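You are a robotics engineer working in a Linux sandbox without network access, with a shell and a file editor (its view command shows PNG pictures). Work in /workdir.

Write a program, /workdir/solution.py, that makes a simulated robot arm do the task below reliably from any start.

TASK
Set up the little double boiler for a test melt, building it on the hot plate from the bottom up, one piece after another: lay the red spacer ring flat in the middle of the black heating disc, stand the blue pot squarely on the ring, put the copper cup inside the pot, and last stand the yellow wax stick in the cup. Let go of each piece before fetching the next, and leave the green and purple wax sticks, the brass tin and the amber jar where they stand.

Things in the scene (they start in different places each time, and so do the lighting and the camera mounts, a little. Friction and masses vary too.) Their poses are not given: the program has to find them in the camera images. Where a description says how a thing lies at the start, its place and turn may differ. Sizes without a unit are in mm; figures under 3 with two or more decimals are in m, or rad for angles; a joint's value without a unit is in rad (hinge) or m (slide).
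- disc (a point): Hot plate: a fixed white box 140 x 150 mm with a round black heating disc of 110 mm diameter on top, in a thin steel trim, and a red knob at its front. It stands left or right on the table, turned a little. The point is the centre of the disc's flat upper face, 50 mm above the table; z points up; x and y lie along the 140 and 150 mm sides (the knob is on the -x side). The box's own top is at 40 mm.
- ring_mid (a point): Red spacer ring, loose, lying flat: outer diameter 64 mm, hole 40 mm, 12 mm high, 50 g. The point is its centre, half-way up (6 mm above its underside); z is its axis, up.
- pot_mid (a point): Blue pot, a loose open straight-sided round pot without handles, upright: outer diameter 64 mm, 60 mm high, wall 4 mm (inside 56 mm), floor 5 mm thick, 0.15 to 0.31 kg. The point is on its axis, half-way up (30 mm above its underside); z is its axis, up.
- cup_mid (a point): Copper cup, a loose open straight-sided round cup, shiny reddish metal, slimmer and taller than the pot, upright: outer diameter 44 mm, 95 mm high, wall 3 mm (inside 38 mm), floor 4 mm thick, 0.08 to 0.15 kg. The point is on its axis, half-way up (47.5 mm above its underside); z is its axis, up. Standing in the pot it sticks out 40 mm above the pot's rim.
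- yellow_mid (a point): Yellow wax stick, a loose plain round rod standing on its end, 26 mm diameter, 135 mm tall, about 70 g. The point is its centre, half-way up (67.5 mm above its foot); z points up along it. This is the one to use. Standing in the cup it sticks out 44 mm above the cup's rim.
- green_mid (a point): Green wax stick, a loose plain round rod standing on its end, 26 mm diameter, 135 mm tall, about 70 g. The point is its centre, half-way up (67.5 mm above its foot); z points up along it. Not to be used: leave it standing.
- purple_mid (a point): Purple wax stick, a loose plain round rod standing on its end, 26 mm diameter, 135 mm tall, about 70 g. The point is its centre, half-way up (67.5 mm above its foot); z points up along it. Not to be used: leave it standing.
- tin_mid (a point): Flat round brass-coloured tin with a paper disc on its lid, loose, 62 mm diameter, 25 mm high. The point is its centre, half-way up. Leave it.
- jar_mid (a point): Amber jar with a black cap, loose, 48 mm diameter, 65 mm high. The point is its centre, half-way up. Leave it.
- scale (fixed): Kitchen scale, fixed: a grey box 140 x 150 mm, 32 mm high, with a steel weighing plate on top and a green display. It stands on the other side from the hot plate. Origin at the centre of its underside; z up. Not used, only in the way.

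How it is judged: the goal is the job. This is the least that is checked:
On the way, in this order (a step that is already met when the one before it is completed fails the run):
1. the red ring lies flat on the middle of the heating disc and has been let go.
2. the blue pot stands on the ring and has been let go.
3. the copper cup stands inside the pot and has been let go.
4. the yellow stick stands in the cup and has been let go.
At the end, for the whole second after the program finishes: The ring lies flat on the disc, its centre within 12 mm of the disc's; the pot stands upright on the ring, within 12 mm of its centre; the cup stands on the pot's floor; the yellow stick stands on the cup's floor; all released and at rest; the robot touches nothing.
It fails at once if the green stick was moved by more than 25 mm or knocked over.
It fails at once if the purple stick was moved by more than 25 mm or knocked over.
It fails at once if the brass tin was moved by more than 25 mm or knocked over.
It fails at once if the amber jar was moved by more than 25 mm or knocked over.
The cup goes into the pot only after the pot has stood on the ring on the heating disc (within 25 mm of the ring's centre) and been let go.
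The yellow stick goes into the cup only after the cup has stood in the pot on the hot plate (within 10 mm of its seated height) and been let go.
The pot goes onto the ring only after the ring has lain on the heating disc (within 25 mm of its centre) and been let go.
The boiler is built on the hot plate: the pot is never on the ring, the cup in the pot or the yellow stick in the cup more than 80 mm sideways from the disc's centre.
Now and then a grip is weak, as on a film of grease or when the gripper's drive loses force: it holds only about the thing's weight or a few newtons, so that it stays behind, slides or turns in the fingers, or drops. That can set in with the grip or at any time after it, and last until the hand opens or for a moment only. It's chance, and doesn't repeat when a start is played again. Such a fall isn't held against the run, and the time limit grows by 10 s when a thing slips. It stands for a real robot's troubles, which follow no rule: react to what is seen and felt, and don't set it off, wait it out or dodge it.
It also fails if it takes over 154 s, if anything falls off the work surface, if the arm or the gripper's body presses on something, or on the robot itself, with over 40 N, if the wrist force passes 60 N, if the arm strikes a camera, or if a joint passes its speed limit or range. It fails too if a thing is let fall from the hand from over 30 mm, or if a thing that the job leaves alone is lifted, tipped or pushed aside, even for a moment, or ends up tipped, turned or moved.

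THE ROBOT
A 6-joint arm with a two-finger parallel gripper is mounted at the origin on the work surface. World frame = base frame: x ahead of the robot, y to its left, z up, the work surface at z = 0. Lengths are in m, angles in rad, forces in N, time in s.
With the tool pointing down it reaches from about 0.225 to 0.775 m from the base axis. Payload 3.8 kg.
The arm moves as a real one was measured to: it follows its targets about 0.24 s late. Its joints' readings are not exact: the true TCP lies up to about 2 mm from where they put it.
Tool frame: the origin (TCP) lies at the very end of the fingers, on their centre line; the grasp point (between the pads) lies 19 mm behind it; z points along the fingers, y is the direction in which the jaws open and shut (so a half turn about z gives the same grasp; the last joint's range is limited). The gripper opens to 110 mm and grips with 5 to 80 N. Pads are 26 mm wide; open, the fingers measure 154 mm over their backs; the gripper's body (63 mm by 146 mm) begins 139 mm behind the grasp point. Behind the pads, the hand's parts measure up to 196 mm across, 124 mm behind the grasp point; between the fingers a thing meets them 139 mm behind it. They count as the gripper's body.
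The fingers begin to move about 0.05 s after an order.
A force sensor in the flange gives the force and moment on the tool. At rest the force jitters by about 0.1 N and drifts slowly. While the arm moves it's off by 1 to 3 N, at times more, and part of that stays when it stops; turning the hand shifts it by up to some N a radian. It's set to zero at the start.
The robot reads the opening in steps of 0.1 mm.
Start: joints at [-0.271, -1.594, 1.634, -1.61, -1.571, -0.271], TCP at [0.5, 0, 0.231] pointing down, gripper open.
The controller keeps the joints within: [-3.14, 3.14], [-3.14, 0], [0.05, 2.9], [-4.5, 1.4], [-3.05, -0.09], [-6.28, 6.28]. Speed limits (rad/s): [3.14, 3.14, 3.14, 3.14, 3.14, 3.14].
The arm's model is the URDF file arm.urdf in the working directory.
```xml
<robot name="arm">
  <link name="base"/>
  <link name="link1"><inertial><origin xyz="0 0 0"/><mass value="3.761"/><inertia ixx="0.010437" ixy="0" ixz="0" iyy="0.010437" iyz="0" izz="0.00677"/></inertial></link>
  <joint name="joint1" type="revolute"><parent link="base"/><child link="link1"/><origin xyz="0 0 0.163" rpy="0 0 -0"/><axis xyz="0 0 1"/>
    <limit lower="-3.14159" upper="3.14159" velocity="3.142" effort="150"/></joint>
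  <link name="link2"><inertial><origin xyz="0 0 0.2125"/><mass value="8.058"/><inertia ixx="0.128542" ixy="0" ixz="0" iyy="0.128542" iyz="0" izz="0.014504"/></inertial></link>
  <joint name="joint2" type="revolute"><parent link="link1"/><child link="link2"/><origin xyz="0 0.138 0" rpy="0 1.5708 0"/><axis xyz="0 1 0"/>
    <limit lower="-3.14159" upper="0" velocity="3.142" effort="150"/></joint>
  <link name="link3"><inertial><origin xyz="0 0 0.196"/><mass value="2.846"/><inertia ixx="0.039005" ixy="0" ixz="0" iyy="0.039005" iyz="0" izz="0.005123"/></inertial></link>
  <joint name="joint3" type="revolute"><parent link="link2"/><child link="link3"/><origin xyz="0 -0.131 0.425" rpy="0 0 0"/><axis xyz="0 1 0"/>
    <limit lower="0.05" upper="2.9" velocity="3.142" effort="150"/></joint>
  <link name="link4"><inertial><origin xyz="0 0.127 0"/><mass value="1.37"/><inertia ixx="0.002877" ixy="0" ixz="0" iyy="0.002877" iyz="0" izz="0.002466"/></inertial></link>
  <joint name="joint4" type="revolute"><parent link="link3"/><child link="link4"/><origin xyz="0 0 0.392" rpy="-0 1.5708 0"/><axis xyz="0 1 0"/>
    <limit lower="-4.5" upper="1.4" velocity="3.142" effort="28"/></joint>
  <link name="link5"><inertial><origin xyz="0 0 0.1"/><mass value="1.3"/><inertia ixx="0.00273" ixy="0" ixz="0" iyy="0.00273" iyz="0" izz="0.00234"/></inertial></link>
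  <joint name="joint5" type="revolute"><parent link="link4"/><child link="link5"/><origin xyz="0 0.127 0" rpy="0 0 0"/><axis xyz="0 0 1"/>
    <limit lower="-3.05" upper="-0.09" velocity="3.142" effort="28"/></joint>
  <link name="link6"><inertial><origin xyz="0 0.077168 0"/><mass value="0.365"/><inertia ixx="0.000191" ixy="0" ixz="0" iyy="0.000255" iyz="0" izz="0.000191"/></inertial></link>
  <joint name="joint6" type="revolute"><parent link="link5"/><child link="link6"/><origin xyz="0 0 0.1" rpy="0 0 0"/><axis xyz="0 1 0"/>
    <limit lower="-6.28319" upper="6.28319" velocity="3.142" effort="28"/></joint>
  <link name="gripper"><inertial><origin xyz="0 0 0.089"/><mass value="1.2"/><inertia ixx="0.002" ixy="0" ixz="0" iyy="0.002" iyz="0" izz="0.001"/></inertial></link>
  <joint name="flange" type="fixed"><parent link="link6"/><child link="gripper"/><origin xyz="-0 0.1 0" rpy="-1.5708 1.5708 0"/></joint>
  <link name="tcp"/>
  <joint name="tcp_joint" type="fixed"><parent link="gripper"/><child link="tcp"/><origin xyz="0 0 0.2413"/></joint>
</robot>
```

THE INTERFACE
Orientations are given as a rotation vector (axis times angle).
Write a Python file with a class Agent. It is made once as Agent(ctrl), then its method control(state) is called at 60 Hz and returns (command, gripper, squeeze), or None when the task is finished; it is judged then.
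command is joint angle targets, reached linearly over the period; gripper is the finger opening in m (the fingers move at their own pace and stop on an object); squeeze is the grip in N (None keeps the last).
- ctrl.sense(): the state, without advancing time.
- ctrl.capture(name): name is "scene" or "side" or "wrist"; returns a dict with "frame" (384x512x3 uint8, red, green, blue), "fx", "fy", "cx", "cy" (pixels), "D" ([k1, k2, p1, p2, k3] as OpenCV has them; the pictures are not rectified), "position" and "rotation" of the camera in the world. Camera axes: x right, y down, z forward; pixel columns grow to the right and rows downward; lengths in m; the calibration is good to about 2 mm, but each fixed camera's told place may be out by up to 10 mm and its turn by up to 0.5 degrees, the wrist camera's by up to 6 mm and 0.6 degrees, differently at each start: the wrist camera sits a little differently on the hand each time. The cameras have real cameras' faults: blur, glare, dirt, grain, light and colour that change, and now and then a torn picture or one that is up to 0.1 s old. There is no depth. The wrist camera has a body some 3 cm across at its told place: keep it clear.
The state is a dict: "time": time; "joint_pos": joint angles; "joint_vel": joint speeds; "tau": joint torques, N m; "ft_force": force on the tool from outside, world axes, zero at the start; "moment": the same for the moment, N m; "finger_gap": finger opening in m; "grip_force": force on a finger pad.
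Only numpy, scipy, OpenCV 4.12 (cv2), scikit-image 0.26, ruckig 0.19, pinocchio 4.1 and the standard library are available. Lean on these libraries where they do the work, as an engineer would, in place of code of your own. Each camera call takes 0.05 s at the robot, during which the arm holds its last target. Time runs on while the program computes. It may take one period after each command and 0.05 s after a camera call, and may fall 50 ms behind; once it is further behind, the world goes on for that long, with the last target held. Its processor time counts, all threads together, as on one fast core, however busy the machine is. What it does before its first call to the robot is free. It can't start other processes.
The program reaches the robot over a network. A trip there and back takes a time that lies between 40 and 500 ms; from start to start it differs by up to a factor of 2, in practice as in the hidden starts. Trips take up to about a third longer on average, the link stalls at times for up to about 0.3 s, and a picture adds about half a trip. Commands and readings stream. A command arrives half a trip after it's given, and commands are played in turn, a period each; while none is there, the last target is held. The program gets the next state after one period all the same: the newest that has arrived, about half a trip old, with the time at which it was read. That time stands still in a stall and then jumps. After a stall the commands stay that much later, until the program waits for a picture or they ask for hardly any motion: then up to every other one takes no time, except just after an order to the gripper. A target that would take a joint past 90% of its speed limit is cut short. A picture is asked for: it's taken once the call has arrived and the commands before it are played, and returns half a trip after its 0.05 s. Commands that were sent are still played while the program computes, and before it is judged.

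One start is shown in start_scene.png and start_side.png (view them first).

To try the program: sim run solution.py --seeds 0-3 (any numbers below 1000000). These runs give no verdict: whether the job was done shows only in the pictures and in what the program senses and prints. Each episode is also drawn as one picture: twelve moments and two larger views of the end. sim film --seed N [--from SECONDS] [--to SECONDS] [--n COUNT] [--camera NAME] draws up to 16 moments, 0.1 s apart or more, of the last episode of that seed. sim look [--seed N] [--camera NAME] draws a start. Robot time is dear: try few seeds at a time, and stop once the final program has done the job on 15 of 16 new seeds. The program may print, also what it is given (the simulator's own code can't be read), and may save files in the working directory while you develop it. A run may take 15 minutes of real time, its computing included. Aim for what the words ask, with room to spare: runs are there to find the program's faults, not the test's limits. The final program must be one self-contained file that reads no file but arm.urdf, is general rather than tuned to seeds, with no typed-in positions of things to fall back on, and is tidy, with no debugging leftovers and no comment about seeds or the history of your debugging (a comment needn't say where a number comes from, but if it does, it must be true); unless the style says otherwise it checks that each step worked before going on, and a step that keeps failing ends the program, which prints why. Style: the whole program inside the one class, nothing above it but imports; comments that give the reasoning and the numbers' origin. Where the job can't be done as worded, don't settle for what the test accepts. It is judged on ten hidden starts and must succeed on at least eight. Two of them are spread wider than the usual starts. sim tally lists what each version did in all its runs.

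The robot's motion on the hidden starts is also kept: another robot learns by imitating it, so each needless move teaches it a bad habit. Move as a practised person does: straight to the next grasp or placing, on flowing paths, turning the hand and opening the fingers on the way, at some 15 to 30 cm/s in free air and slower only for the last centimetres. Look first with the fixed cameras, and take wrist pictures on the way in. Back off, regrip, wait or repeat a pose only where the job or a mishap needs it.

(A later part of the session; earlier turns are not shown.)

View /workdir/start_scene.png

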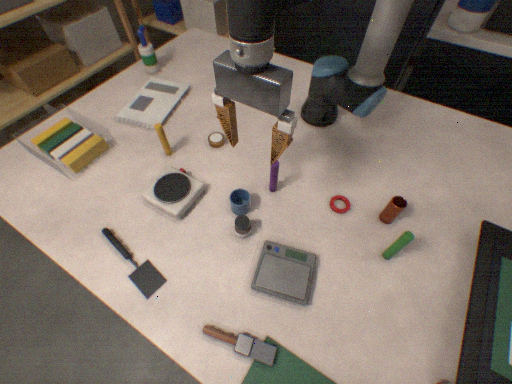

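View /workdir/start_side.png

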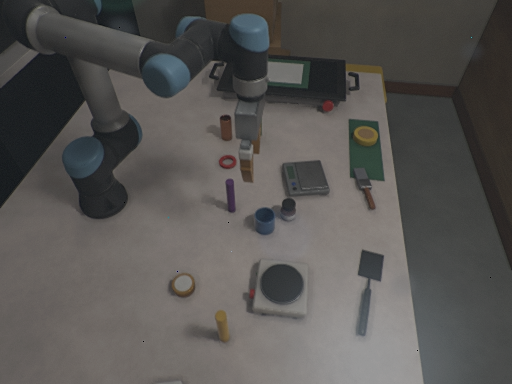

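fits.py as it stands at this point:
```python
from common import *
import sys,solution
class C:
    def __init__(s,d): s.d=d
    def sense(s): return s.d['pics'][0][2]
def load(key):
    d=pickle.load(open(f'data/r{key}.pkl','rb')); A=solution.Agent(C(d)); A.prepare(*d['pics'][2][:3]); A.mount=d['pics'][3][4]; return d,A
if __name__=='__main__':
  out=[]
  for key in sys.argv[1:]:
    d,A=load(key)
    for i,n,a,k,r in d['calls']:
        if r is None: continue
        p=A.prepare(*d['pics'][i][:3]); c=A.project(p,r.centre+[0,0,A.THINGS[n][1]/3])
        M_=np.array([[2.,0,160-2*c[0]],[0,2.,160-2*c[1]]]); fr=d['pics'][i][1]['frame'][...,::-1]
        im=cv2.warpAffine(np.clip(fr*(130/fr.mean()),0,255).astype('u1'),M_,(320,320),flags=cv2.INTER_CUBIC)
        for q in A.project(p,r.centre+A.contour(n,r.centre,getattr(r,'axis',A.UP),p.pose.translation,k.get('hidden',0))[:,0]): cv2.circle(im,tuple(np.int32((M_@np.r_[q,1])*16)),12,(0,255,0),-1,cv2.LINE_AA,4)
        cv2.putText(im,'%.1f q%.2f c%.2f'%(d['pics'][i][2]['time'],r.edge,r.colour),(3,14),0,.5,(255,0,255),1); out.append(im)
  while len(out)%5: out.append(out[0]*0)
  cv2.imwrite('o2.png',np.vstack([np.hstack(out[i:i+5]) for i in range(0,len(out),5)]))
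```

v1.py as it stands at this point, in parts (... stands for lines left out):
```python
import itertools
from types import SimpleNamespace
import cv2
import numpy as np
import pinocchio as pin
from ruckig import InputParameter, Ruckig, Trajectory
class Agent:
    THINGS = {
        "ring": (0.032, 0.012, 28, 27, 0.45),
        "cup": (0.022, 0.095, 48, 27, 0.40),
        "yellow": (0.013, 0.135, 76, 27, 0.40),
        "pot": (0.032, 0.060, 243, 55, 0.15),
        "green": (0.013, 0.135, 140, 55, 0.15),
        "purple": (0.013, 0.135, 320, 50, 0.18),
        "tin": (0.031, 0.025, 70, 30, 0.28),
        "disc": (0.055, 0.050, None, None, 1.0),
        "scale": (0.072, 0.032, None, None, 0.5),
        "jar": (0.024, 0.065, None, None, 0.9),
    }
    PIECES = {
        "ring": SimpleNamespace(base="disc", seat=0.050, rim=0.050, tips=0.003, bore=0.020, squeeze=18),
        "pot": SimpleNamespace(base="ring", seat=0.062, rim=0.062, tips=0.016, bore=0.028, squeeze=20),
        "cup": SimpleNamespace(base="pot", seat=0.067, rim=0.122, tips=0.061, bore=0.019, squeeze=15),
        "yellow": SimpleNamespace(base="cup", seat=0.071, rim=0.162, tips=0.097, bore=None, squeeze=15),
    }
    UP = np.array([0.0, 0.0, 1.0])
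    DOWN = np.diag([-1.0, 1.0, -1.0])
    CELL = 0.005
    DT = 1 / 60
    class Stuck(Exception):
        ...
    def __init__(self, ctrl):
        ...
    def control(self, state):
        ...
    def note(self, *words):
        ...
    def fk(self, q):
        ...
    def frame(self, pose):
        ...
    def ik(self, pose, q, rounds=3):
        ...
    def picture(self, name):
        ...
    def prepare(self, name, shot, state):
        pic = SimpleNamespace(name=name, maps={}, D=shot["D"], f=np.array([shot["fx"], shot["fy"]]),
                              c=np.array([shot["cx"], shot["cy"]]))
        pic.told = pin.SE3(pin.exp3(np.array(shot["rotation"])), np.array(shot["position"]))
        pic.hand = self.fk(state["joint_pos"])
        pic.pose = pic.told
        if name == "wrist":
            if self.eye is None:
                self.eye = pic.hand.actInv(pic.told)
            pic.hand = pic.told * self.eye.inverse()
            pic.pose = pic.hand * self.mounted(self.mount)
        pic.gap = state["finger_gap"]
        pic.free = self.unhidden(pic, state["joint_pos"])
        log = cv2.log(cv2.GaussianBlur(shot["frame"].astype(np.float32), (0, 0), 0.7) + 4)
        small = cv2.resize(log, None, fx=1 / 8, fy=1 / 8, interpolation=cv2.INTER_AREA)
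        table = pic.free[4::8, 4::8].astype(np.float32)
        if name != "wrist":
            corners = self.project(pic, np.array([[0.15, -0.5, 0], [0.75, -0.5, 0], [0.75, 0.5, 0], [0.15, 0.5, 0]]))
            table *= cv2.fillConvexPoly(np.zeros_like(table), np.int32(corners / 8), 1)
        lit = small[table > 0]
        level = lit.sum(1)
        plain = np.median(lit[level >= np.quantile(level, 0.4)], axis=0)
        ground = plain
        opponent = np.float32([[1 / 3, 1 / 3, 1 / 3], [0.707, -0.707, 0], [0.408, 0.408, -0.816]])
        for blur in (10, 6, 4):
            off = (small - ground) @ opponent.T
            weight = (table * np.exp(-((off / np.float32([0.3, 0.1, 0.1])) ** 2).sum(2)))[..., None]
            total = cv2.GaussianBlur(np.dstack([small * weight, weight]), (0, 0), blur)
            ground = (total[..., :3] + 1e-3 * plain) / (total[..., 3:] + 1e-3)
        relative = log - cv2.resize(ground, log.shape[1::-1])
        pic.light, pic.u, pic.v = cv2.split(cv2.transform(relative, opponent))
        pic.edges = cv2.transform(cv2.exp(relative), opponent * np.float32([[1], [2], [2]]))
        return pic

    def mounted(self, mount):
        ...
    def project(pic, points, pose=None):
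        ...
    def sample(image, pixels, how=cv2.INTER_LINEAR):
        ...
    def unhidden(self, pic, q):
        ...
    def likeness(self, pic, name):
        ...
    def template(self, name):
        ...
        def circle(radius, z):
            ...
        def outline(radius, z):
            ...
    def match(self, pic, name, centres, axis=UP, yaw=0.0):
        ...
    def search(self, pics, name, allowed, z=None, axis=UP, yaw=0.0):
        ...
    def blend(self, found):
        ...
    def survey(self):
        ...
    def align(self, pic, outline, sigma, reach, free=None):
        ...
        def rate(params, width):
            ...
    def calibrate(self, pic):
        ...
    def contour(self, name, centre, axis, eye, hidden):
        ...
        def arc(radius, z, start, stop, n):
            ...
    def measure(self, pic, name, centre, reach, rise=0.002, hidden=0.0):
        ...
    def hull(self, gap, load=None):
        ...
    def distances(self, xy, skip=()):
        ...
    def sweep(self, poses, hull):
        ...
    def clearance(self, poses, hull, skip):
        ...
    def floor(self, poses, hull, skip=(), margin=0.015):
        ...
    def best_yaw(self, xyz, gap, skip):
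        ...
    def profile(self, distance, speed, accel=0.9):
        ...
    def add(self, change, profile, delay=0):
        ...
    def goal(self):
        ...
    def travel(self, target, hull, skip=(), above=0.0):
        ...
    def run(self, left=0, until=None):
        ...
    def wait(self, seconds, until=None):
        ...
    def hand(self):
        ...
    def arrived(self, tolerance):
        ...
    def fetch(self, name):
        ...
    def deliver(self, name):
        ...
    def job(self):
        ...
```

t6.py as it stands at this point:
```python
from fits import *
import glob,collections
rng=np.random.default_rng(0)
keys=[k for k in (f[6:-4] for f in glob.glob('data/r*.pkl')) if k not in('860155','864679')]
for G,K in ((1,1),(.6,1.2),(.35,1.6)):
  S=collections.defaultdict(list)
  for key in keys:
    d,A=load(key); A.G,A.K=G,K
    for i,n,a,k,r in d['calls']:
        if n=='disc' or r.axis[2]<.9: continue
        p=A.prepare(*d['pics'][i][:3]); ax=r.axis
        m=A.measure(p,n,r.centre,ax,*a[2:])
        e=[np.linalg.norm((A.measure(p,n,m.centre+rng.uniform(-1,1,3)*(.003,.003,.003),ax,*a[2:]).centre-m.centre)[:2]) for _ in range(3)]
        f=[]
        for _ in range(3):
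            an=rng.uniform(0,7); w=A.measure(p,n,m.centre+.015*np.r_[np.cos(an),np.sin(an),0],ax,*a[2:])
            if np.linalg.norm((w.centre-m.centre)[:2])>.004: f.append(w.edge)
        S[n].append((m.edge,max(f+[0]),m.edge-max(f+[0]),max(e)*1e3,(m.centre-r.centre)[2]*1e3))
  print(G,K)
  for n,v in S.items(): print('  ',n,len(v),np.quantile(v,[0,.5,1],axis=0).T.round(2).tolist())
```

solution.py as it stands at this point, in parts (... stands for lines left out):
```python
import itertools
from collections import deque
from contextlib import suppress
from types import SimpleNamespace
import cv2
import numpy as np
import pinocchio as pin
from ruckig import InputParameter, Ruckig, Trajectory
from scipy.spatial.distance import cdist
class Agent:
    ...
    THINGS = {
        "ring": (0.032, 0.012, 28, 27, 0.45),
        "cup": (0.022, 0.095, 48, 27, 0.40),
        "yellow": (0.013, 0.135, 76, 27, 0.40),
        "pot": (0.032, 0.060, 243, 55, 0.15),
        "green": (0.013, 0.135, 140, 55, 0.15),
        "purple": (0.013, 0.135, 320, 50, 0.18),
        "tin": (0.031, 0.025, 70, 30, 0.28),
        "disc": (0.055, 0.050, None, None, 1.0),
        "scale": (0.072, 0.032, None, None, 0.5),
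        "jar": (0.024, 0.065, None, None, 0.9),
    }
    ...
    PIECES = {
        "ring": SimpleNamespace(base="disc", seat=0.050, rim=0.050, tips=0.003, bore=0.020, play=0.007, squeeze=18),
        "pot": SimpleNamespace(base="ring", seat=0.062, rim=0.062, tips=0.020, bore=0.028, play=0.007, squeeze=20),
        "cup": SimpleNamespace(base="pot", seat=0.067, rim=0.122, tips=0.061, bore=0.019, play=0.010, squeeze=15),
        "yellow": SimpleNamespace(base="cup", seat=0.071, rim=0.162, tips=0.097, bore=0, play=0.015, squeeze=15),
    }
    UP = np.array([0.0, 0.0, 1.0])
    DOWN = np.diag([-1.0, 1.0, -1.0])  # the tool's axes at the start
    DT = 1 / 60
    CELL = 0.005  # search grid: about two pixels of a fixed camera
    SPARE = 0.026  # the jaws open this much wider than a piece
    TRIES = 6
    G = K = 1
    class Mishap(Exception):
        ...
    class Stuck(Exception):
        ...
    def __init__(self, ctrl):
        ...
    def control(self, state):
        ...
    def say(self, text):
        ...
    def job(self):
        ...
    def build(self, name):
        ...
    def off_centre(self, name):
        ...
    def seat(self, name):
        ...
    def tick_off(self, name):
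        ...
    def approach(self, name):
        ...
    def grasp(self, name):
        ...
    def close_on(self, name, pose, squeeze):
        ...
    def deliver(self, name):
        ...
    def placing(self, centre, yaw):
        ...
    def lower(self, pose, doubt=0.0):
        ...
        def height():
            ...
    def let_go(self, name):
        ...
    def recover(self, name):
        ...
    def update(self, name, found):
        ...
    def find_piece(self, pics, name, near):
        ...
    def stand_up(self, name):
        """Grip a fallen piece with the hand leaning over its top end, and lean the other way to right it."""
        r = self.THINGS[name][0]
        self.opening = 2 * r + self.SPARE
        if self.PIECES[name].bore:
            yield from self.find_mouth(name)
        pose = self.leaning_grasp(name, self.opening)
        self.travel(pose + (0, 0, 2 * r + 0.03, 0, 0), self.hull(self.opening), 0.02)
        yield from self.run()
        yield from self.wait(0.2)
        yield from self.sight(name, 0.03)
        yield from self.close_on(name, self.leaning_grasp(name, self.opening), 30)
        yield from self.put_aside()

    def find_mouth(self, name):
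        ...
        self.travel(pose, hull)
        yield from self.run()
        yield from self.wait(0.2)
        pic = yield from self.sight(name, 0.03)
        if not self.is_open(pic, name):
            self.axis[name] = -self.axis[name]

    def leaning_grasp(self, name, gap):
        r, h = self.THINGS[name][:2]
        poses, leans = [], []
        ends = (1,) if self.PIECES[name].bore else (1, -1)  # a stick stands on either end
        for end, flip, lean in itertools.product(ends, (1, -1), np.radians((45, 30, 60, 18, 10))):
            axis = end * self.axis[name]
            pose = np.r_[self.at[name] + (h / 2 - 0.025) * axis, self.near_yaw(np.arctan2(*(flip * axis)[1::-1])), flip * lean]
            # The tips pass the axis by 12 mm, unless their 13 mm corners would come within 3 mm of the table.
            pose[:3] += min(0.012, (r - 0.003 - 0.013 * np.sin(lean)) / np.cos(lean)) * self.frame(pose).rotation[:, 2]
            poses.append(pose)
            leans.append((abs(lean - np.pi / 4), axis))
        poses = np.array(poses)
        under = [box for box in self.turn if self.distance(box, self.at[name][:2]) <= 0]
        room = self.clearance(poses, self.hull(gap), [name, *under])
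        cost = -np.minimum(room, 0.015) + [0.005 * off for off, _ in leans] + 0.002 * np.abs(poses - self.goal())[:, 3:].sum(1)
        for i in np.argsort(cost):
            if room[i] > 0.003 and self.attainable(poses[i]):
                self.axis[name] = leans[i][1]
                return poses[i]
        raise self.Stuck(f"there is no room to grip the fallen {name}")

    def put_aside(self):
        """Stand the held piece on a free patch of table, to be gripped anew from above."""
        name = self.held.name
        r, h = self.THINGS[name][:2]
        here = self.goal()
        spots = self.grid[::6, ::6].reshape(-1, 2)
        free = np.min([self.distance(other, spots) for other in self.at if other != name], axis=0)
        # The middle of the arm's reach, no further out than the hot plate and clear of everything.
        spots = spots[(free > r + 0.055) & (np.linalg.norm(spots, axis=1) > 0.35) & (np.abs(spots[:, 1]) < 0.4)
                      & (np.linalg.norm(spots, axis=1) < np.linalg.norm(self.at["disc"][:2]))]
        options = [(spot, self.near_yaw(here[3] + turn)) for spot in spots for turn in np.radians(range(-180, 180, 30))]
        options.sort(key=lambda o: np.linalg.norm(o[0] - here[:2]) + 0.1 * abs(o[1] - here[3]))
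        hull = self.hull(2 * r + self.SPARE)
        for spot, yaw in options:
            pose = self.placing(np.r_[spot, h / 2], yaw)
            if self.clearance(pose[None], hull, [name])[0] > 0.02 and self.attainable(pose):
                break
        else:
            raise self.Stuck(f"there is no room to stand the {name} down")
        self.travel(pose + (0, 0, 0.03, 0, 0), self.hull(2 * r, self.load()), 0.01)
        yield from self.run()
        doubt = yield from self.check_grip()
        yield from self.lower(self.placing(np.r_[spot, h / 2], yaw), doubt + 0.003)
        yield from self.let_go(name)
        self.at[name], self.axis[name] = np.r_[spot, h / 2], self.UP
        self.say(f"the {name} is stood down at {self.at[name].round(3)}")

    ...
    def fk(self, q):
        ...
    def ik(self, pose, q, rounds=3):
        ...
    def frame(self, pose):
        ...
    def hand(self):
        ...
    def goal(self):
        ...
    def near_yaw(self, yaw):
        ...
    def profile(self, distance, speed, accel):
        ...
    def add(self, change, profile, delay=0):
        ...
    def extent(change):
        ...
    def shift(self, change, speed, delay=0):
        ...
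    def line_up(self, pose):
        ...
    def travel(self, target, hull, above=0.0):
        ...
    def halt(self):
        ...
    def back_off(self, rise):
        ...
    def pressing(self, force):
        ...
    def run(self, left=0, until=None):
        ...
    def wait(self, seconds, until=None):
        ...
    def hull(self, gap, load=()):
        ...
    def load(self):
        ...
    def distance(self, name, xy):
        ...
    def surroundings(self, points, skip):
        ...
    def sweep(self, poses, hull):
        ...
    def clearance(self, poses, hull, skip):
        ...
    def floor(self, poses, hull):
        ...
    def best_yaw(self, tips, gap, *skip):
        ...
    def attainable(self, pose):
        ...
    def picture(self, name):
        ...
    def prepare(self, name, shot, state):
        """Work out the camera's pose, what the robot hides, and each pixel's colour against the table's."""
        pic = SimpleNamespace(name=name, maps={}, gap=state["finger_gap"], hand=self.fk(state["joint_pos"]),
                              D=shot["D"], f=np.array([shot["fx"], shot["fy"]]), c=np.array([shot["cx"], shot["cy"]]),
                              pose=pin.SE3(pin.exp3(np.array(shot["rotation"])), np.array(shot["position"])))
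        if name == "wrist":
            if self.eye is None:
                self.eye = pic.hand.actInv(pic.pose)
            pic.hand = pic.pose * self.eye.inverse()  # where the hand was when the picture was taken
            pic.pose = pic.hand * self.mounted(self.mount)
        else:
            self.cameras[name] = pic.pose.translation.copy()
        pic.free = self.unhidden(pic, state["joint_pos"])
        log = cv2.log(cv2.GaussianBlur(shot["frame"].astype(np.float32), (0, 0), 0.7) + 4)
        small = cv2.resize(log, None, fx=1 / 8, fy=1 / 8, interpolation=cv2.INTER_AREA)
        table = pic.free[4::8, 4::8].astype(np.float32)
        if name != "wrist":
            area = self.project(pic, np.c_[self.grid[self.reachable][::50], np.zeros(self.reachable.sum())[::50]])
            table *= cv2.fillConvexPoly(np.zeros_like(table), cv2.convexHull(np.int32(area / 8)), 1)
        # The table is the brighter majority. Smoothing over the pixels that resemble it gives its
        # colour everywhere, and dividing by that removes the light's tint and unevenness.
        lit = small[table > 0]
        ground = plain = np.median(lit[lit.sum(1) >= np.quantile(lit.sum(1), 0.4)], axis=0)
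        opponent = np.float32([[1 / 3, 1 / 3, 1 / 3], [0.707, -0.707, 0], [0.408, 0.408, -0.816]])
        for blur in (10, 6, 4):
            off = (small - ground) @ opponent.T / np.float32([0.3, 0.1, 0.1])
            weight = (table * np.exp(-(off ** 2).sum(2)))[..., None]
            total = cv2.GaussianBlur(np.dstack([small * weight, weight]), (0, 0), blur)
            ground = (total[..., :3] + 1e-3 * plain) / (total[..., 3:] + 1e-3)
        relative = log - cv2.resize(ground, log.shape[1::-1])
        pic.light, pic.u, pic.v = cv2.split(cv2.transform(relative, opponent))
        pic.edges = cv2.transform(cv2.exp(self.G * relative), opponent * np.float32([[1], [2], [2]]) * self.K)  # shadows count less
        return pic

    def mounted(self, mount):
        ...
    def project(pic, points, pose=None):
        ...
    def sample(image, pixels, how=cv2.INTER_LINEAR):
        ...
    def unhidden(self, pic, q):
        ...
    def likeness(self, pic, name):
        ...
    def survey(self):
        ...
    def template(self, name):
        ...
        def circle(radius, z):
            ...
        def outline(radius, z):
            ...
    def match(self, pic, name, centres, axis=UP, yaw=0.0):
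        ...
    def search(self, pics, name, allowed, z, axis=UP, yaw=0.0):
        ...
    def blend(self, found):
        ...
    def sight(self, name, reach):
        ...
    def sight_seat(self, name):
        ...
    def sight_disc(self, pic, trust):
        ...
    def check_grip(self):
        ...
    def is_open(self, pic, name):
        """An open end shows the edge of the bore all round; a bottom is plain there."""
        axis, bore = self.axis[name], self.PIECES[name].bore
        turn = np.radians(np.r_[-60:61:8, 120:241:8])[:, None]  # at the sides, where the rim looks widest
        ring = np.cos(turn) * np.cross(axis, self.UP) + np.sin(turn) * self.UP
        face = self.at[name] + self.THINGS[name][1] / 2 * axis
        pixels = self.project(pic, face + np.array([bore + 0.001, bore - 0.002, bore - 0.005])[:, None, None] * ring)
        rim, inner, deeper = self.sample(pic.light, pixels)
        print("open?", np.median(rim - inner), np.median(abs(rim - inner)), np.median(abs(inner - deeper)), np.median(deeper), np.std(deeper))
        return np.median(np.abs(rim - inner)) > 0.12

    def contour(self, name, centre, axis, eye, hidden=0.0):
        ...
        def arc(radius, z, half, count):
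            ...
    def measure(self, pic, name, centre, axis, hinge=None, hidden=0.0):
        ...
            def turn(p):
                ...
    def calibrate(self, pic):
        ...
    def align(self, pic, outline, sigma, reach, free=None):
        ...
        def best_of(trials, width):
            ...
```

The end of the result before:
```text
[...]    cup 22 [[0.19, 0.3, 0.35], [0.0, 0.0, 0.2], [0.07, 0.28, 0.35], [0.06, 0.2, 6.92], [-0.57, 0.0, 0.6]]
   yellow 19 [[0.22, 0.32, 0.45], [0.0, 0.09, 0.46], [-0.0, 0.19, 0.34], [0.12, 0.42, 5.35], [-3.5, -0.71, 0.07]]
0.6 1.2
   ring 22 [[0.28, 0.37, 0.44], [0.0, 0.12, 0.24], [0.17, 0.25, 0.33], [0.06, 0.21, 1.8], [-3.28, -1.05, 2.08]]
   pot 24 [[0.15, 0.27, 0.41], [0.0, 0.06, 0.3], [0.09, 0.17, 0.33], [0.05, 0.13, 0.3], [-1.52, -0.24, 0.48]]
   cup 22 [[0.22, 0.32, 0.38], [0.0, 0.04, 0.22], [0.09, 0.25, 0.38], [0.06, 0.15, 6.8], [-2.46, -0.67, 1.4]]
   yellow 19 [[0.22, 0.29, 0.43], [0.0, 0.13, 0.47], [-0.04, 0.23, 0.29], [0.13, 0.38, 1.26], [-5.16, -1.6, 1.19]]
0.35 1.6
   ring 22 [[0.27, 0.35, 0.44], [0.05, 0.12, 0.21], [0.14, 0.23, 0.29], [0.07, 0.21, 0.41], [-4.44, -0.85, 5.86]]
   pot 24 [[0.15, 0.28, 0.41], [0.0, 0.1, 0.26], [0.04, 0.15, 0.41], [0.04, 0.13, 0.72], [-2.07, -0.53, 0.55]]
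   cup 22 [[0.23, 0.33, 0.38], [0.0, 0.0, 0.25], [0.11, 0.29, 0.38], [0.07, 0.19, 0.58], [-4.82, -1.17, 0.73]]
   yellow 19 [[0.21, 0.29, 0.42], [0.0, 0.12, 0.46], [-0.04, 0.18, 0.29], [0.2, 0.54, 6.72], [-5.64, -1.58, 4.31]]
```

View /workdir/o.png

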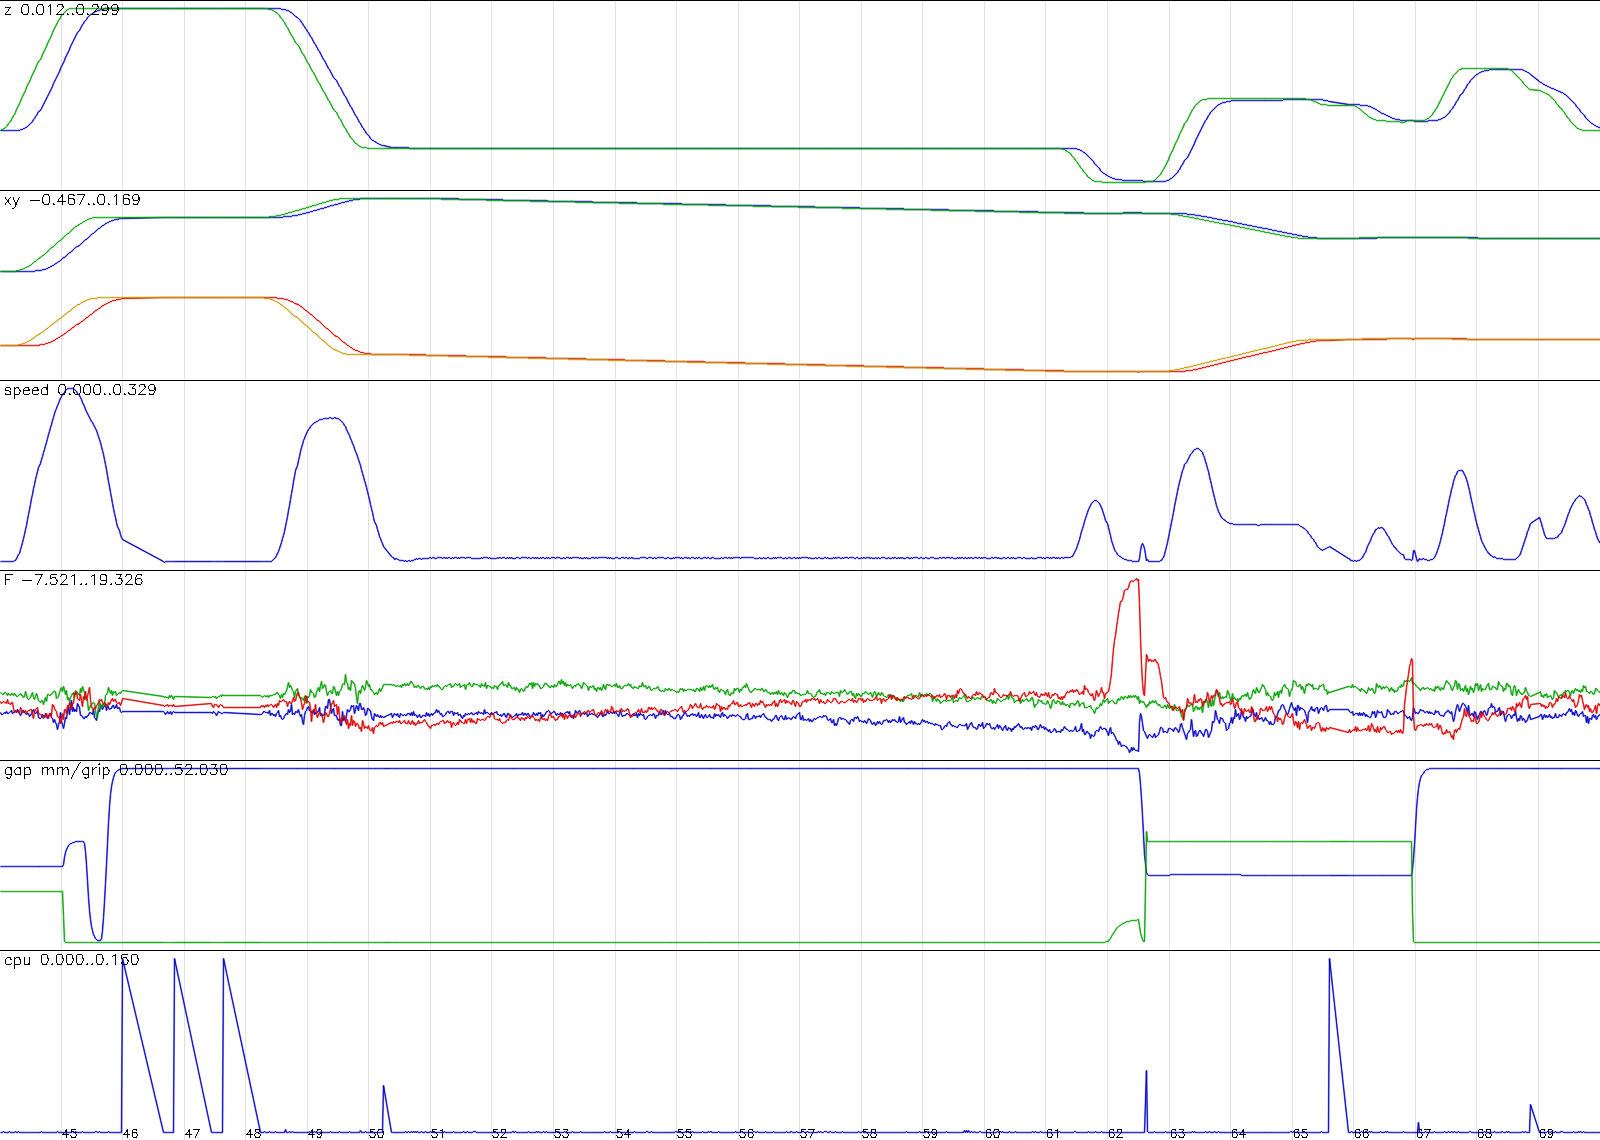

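```bash
cd /workdir; python - <<'E'
s=open('solution.py').read()
def rep(a,b):
    global s
    assert s.count(a)==1,(s.count(a),a)
    s=s.replace(a,b)
def between(a,b,new):
    global s
    i=s.index(a); j=s.index(b,i); s=s[:i]+new+s[j:]
rep("cv2.transform(cv2.exp(self.G * relative), opponent * np.float32([[1], [2], [2]]) * self.K)","cv2.transform(cv2.exp(relative), opponent * np.float32([[1], [2], [2]]))")
rep("    G = K = 1\n","")
rep("""        pose = self.leaning_grasp(name, self.opening)
        self.travel(pose + (0, 0, 2 * r + 0.03, 0, 0), self.hull(self.opening), 0.02)
""","""        self.axis[name], lean = self.best_lean(name)
        self.travel(self.leaning(name, self.axis[name], lean) + (0, 0, 2 * r + 0.03, 0, 0), self.hull(self.opening), 0.02)
""")
rep("""        yield from self.close_on(name, self.leaning_grasp(name, self.opening), 30)
""","""        pose = self.leaning(name, self.axis[name], lean)
        pose[3] = np.unwrap([self.goal()[3], pose[3]])[1]
        yield from self.close_on(name, pose, 30)  # firmer, as the piece now hangs off to one side
""")
between("    def leaning_grasp(self","    def put_aside",'''    def leaning(self, name, axis, lean):
        """The hand pose for gripping a lying piece 25 mm from its top end; the lean's sign picks the camera's side."""
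        r, h = self.THINGS[name][:2]
        heading = np.sign(lean) * axis
        pose = np.r_[self.at[name] + (h / 2 - 0.025) * axis, self.near_yaw(np.arctan2(heading[1], heading[0])), lean]
        # The tips pass the axis by 12 mm, unless their 13 mm corners would come within 4.5 mm of the table.
        depth = min(0.012, (r - 0.0045 - 0.013 * abs(np.sin(lean))) / np.cos(lean))
        pose[:3] += depth * self.frame(pose).rotation[:, 2]
        return pose

    def best_lean(self, name):
        """Which end to take as the top, and the lean: near 45 degrees, so that it is as much the other way after."""
        ends = (1,) if self.PIECES[name].bore else (1, -1)  # a stick stands on either end
        options = [(end * self.axis[name], sign * lean) for end in ends for sign in (1, -1)
                   for lean in np.radians((10, 18, 30, 45, 60))]
        poses = np.array([self.leaning(name, *option) for option in options])
        under = [box for box in self.turn if self.distance(box, self.at[name][:2]) <= 0]
        room = self.clearance(poses, self.hull(self.opening), [name, *under])
        cost = (0.008 * np.abs(np.abs(poses[:, 4]) - np.pi / 4) + 0.002 * np.abs(poses - self.goal())[:, 3:].sum(1)
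                - np.minimum(room, 0.015))
        for i in np.argsort(cost):
            if room[i] > 0.002 and self.attainable(poses[i]):
                return options[i]
        raise self.Stuck(f"there is no room to grip the fallen {name}")

''')
rep("""        print("open?", np.median(rim - inner), np.median(abs(rim - inner)), np.median(abs(inner - deeper)), np.median(deeper), np.std(deeper))
        return np.median(np.abs(rim - inner)) > 0.12
""","""        return np.median(np.abs(rim - inner)) > 0.12
""")
open('solution.py','w').write(s)
E
cat > t7.py <<'E'
from fits import *
import glob,collections,time
from types import SimpleNamespace as NS
keys=[k for k in (f[6:-4] for f in glob.glob('data/r*.pkl')) if k not in('860155','864679')]
S=collections.defaultdict(list)
for key in keys:
    d,A=load(key); A.say=lambda t:None; A.sight_disc=lambda *a:None
    for i,n,a,k,r in d['calls']:
        if n=='disc' or len(a)<3 or a[2] is None or a[2][2]>.5 or r.axis[2]<.9: continue
        p=A.prepare(*d['pics'][i][:3]); A.picture=lambda n:p; A.state=d['pics'][i][2]
        if p.hand.rotation[2,2]>-.99: continue
        h=A.THINGS[n][1]; foot=r.centre-h/2*r.axis
        for slide,tilt in ((0,0),(.008,0),(.016,0),(.028,0),(0,5),(0,-5),(0.01,10),(0.02,-10)):
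            if n=='ring' and slide>.01: continue
            pads=np.array([0,0,-.019]); T=pin.exp3(np.radians(tilt)*np.array([0,1.,0]))
            A.held=NS(name=n,centre=pads+T@(p.hand.actInv(r.centre)-slide*A.UP-pads),axis=T@p.hand.rotation.T@r.axis)
            t=time.process_time(); list(A.check_grip()); t=time.process_time()-t
            e=p.hand.act(A.held.centre-h/2*A.held.axis)-foot
            S[n,slide,tilt].append((np.linalg.norm(e[:2])*1e3,abs(e[2])*1e3,t))
for k,v in S.items(): v=np.array(v); print(k,'xy',v[:,0].round(1),'z',v[:,1].round(0),'t',v[:,2].mean().round(2))
E
python t7.py
```

```text
('ring', 0, 0) xy [0.4 0.6 0.6 0.  0.4 0.3 0.3] z [0. 0. 0. 0. 0. 0. 0.] t 0.02
('ring', 0.008, 0) xy [0.4 1.8 0.8 4.6 0.5 0.3 0.6] z [0. 3. 1. 7. 1. 0. 1.] t 0.22
('ring', 0, 5) xy [1.4 1.3 1.1 1.6 1.3 0.5 0.5] z [0. 0. 0. 0. 0. 0. 0.] t 0.01
('ring', 0, -5) xy [1.2 0.3 0.5 0.3 0.6 0.5 0.5] z [0. 0. 0. 0. 0. 0. 0.] t 0.01
('ring', 0.01, 10) xy [0.3 4.7 0.9 0.9 5.4 5.1 5.4] z [0. 2. 1. 2. 5. 5. 4.] t 0.24
('pot', 0, 0) xy [0.1 0.3 0.1 0.3 0.3 0.1 0.1] z [0. 0. 0. 0. 0. 0. 0.] t 0.11
('pot', 0.008, 0) xy [0.6 1.3 0.2 0.6 0.3 0.9 0.9] z [1. 8. 8. 5. 0. 1. 7.] t 0.21
('pot', 0.016, 0) xy [0.4 0.3 0.7 0.3 0.3 0.2 0.1] z [ 0.  0. 16.  0.  0.  1.  0.] t 0.4
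('pot', 0.028, 0) xy [0.2 0.3 0.4 0.3 0.3 3.5 0.2] z [1. 0. 0. 0. 0. 2. 0.] t 0.51
('pot', 0, 5) xy [0.1 0.4 0.2 0.3 0.3 0.7 0.3] z [0. 0. 0. 0. 0. 1. 0.] t 0.08
('pot', 0, -5) xy [0.1 0.3 0.1 0.5 0.4 0.9 0.2] z [0. 0. 0. 0. 0. 1. 0.] t 0.08
('pot', 0.01, 10) xy [1.2 1.7 8.7 0.3 0.3 0.3 0.2] z [10. 10. 11.  0.  0.  0.  0.] t 0.35
('pot', 0.02, -10) xy [0.2 0.3 0.1 0.5 0.3 0.1 0.2] z [1. 0. 0. 0. 0. 1. 0.] t 0.53
('cup', 0, 0) xy [0.1 0.3 0.2 0.3 0.3] z [0. 0. 0. 0. 0.] t 0.02
('cup', 0.008, 0) xy [0.2 0.4 0.2 0.2 0.4] z [0. 0. 0. 0. 0.] t 0.58
('cup', 0.016, 0) xy [0.1 0.4 0.3 0.3 0.4] z [0. 0. 0. 0. 0.] t 1.3
('cup', 0.028, 0) xy [0.1 0.3 0.2 0.2 0.4] z [0. 0. 0. 0. 0.] t 2.1
('cup', 0, 5) xy [0.2 0.3 0.1 0.2 0.4] z [0. 0. 0. 0. 0.] t 0.05
('cup', 0, -5) xy [0.  0.4 0.2 0.2 0.4] z [0. 0. 0. 0. 0.] t 0.02
('cup', 0.01, 10) xy [ 0.  38.4  0.3  0.2  0.4] z [ 0. 12.  0.  1.  0.] t 0.72
('cup', 0.02, -10) xy [0.1 0.3 0.1 0.3 0.3] z [0. 0. 0. 0. 0.] t 1.54
('yellow', 0, 0) xy [0.2 0.5 0.3 0.1 0.3] z [0. 0. 0. 0. 0.] t 0.02
('yellow', 0.008, 0) xy [0.3 0.6 0.3 1.2 1.1] z [1. 4. 1. 8. 6.] t 0.38
('yellow', 0.016, 0) xy [0.4 0.7 0.5 0.3 0.7] z [1. 4. 2. 0. 4.] t 0.45
('yellow', 0.028, 0) xy [0.3 0.4 0.4 0.5 0.3] z [2. 3. 1. 1. 0.] t 0.54
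('yellow', 0, 5) xy [0.2 0.7 0.5 0.3 0.3] z [0. 3. 2. 1. 0.] t 0.03
('yellow', 0, -5) xy [0.2 0.5 0.3 0.1 0.8] z [1. 3. 0. 0. 5.] t 0.31
('yellow', 0.01, 10) xy [54.9 53.1 54.8 47.8 52.7] z [12. 16. 17. 32. 13.] t 0.38
('yellow', 0.02, -10) xy [0.3 0.5 0.9 1.  0.9] z [0. 3. 5. 3. 5.] t 0.42
```

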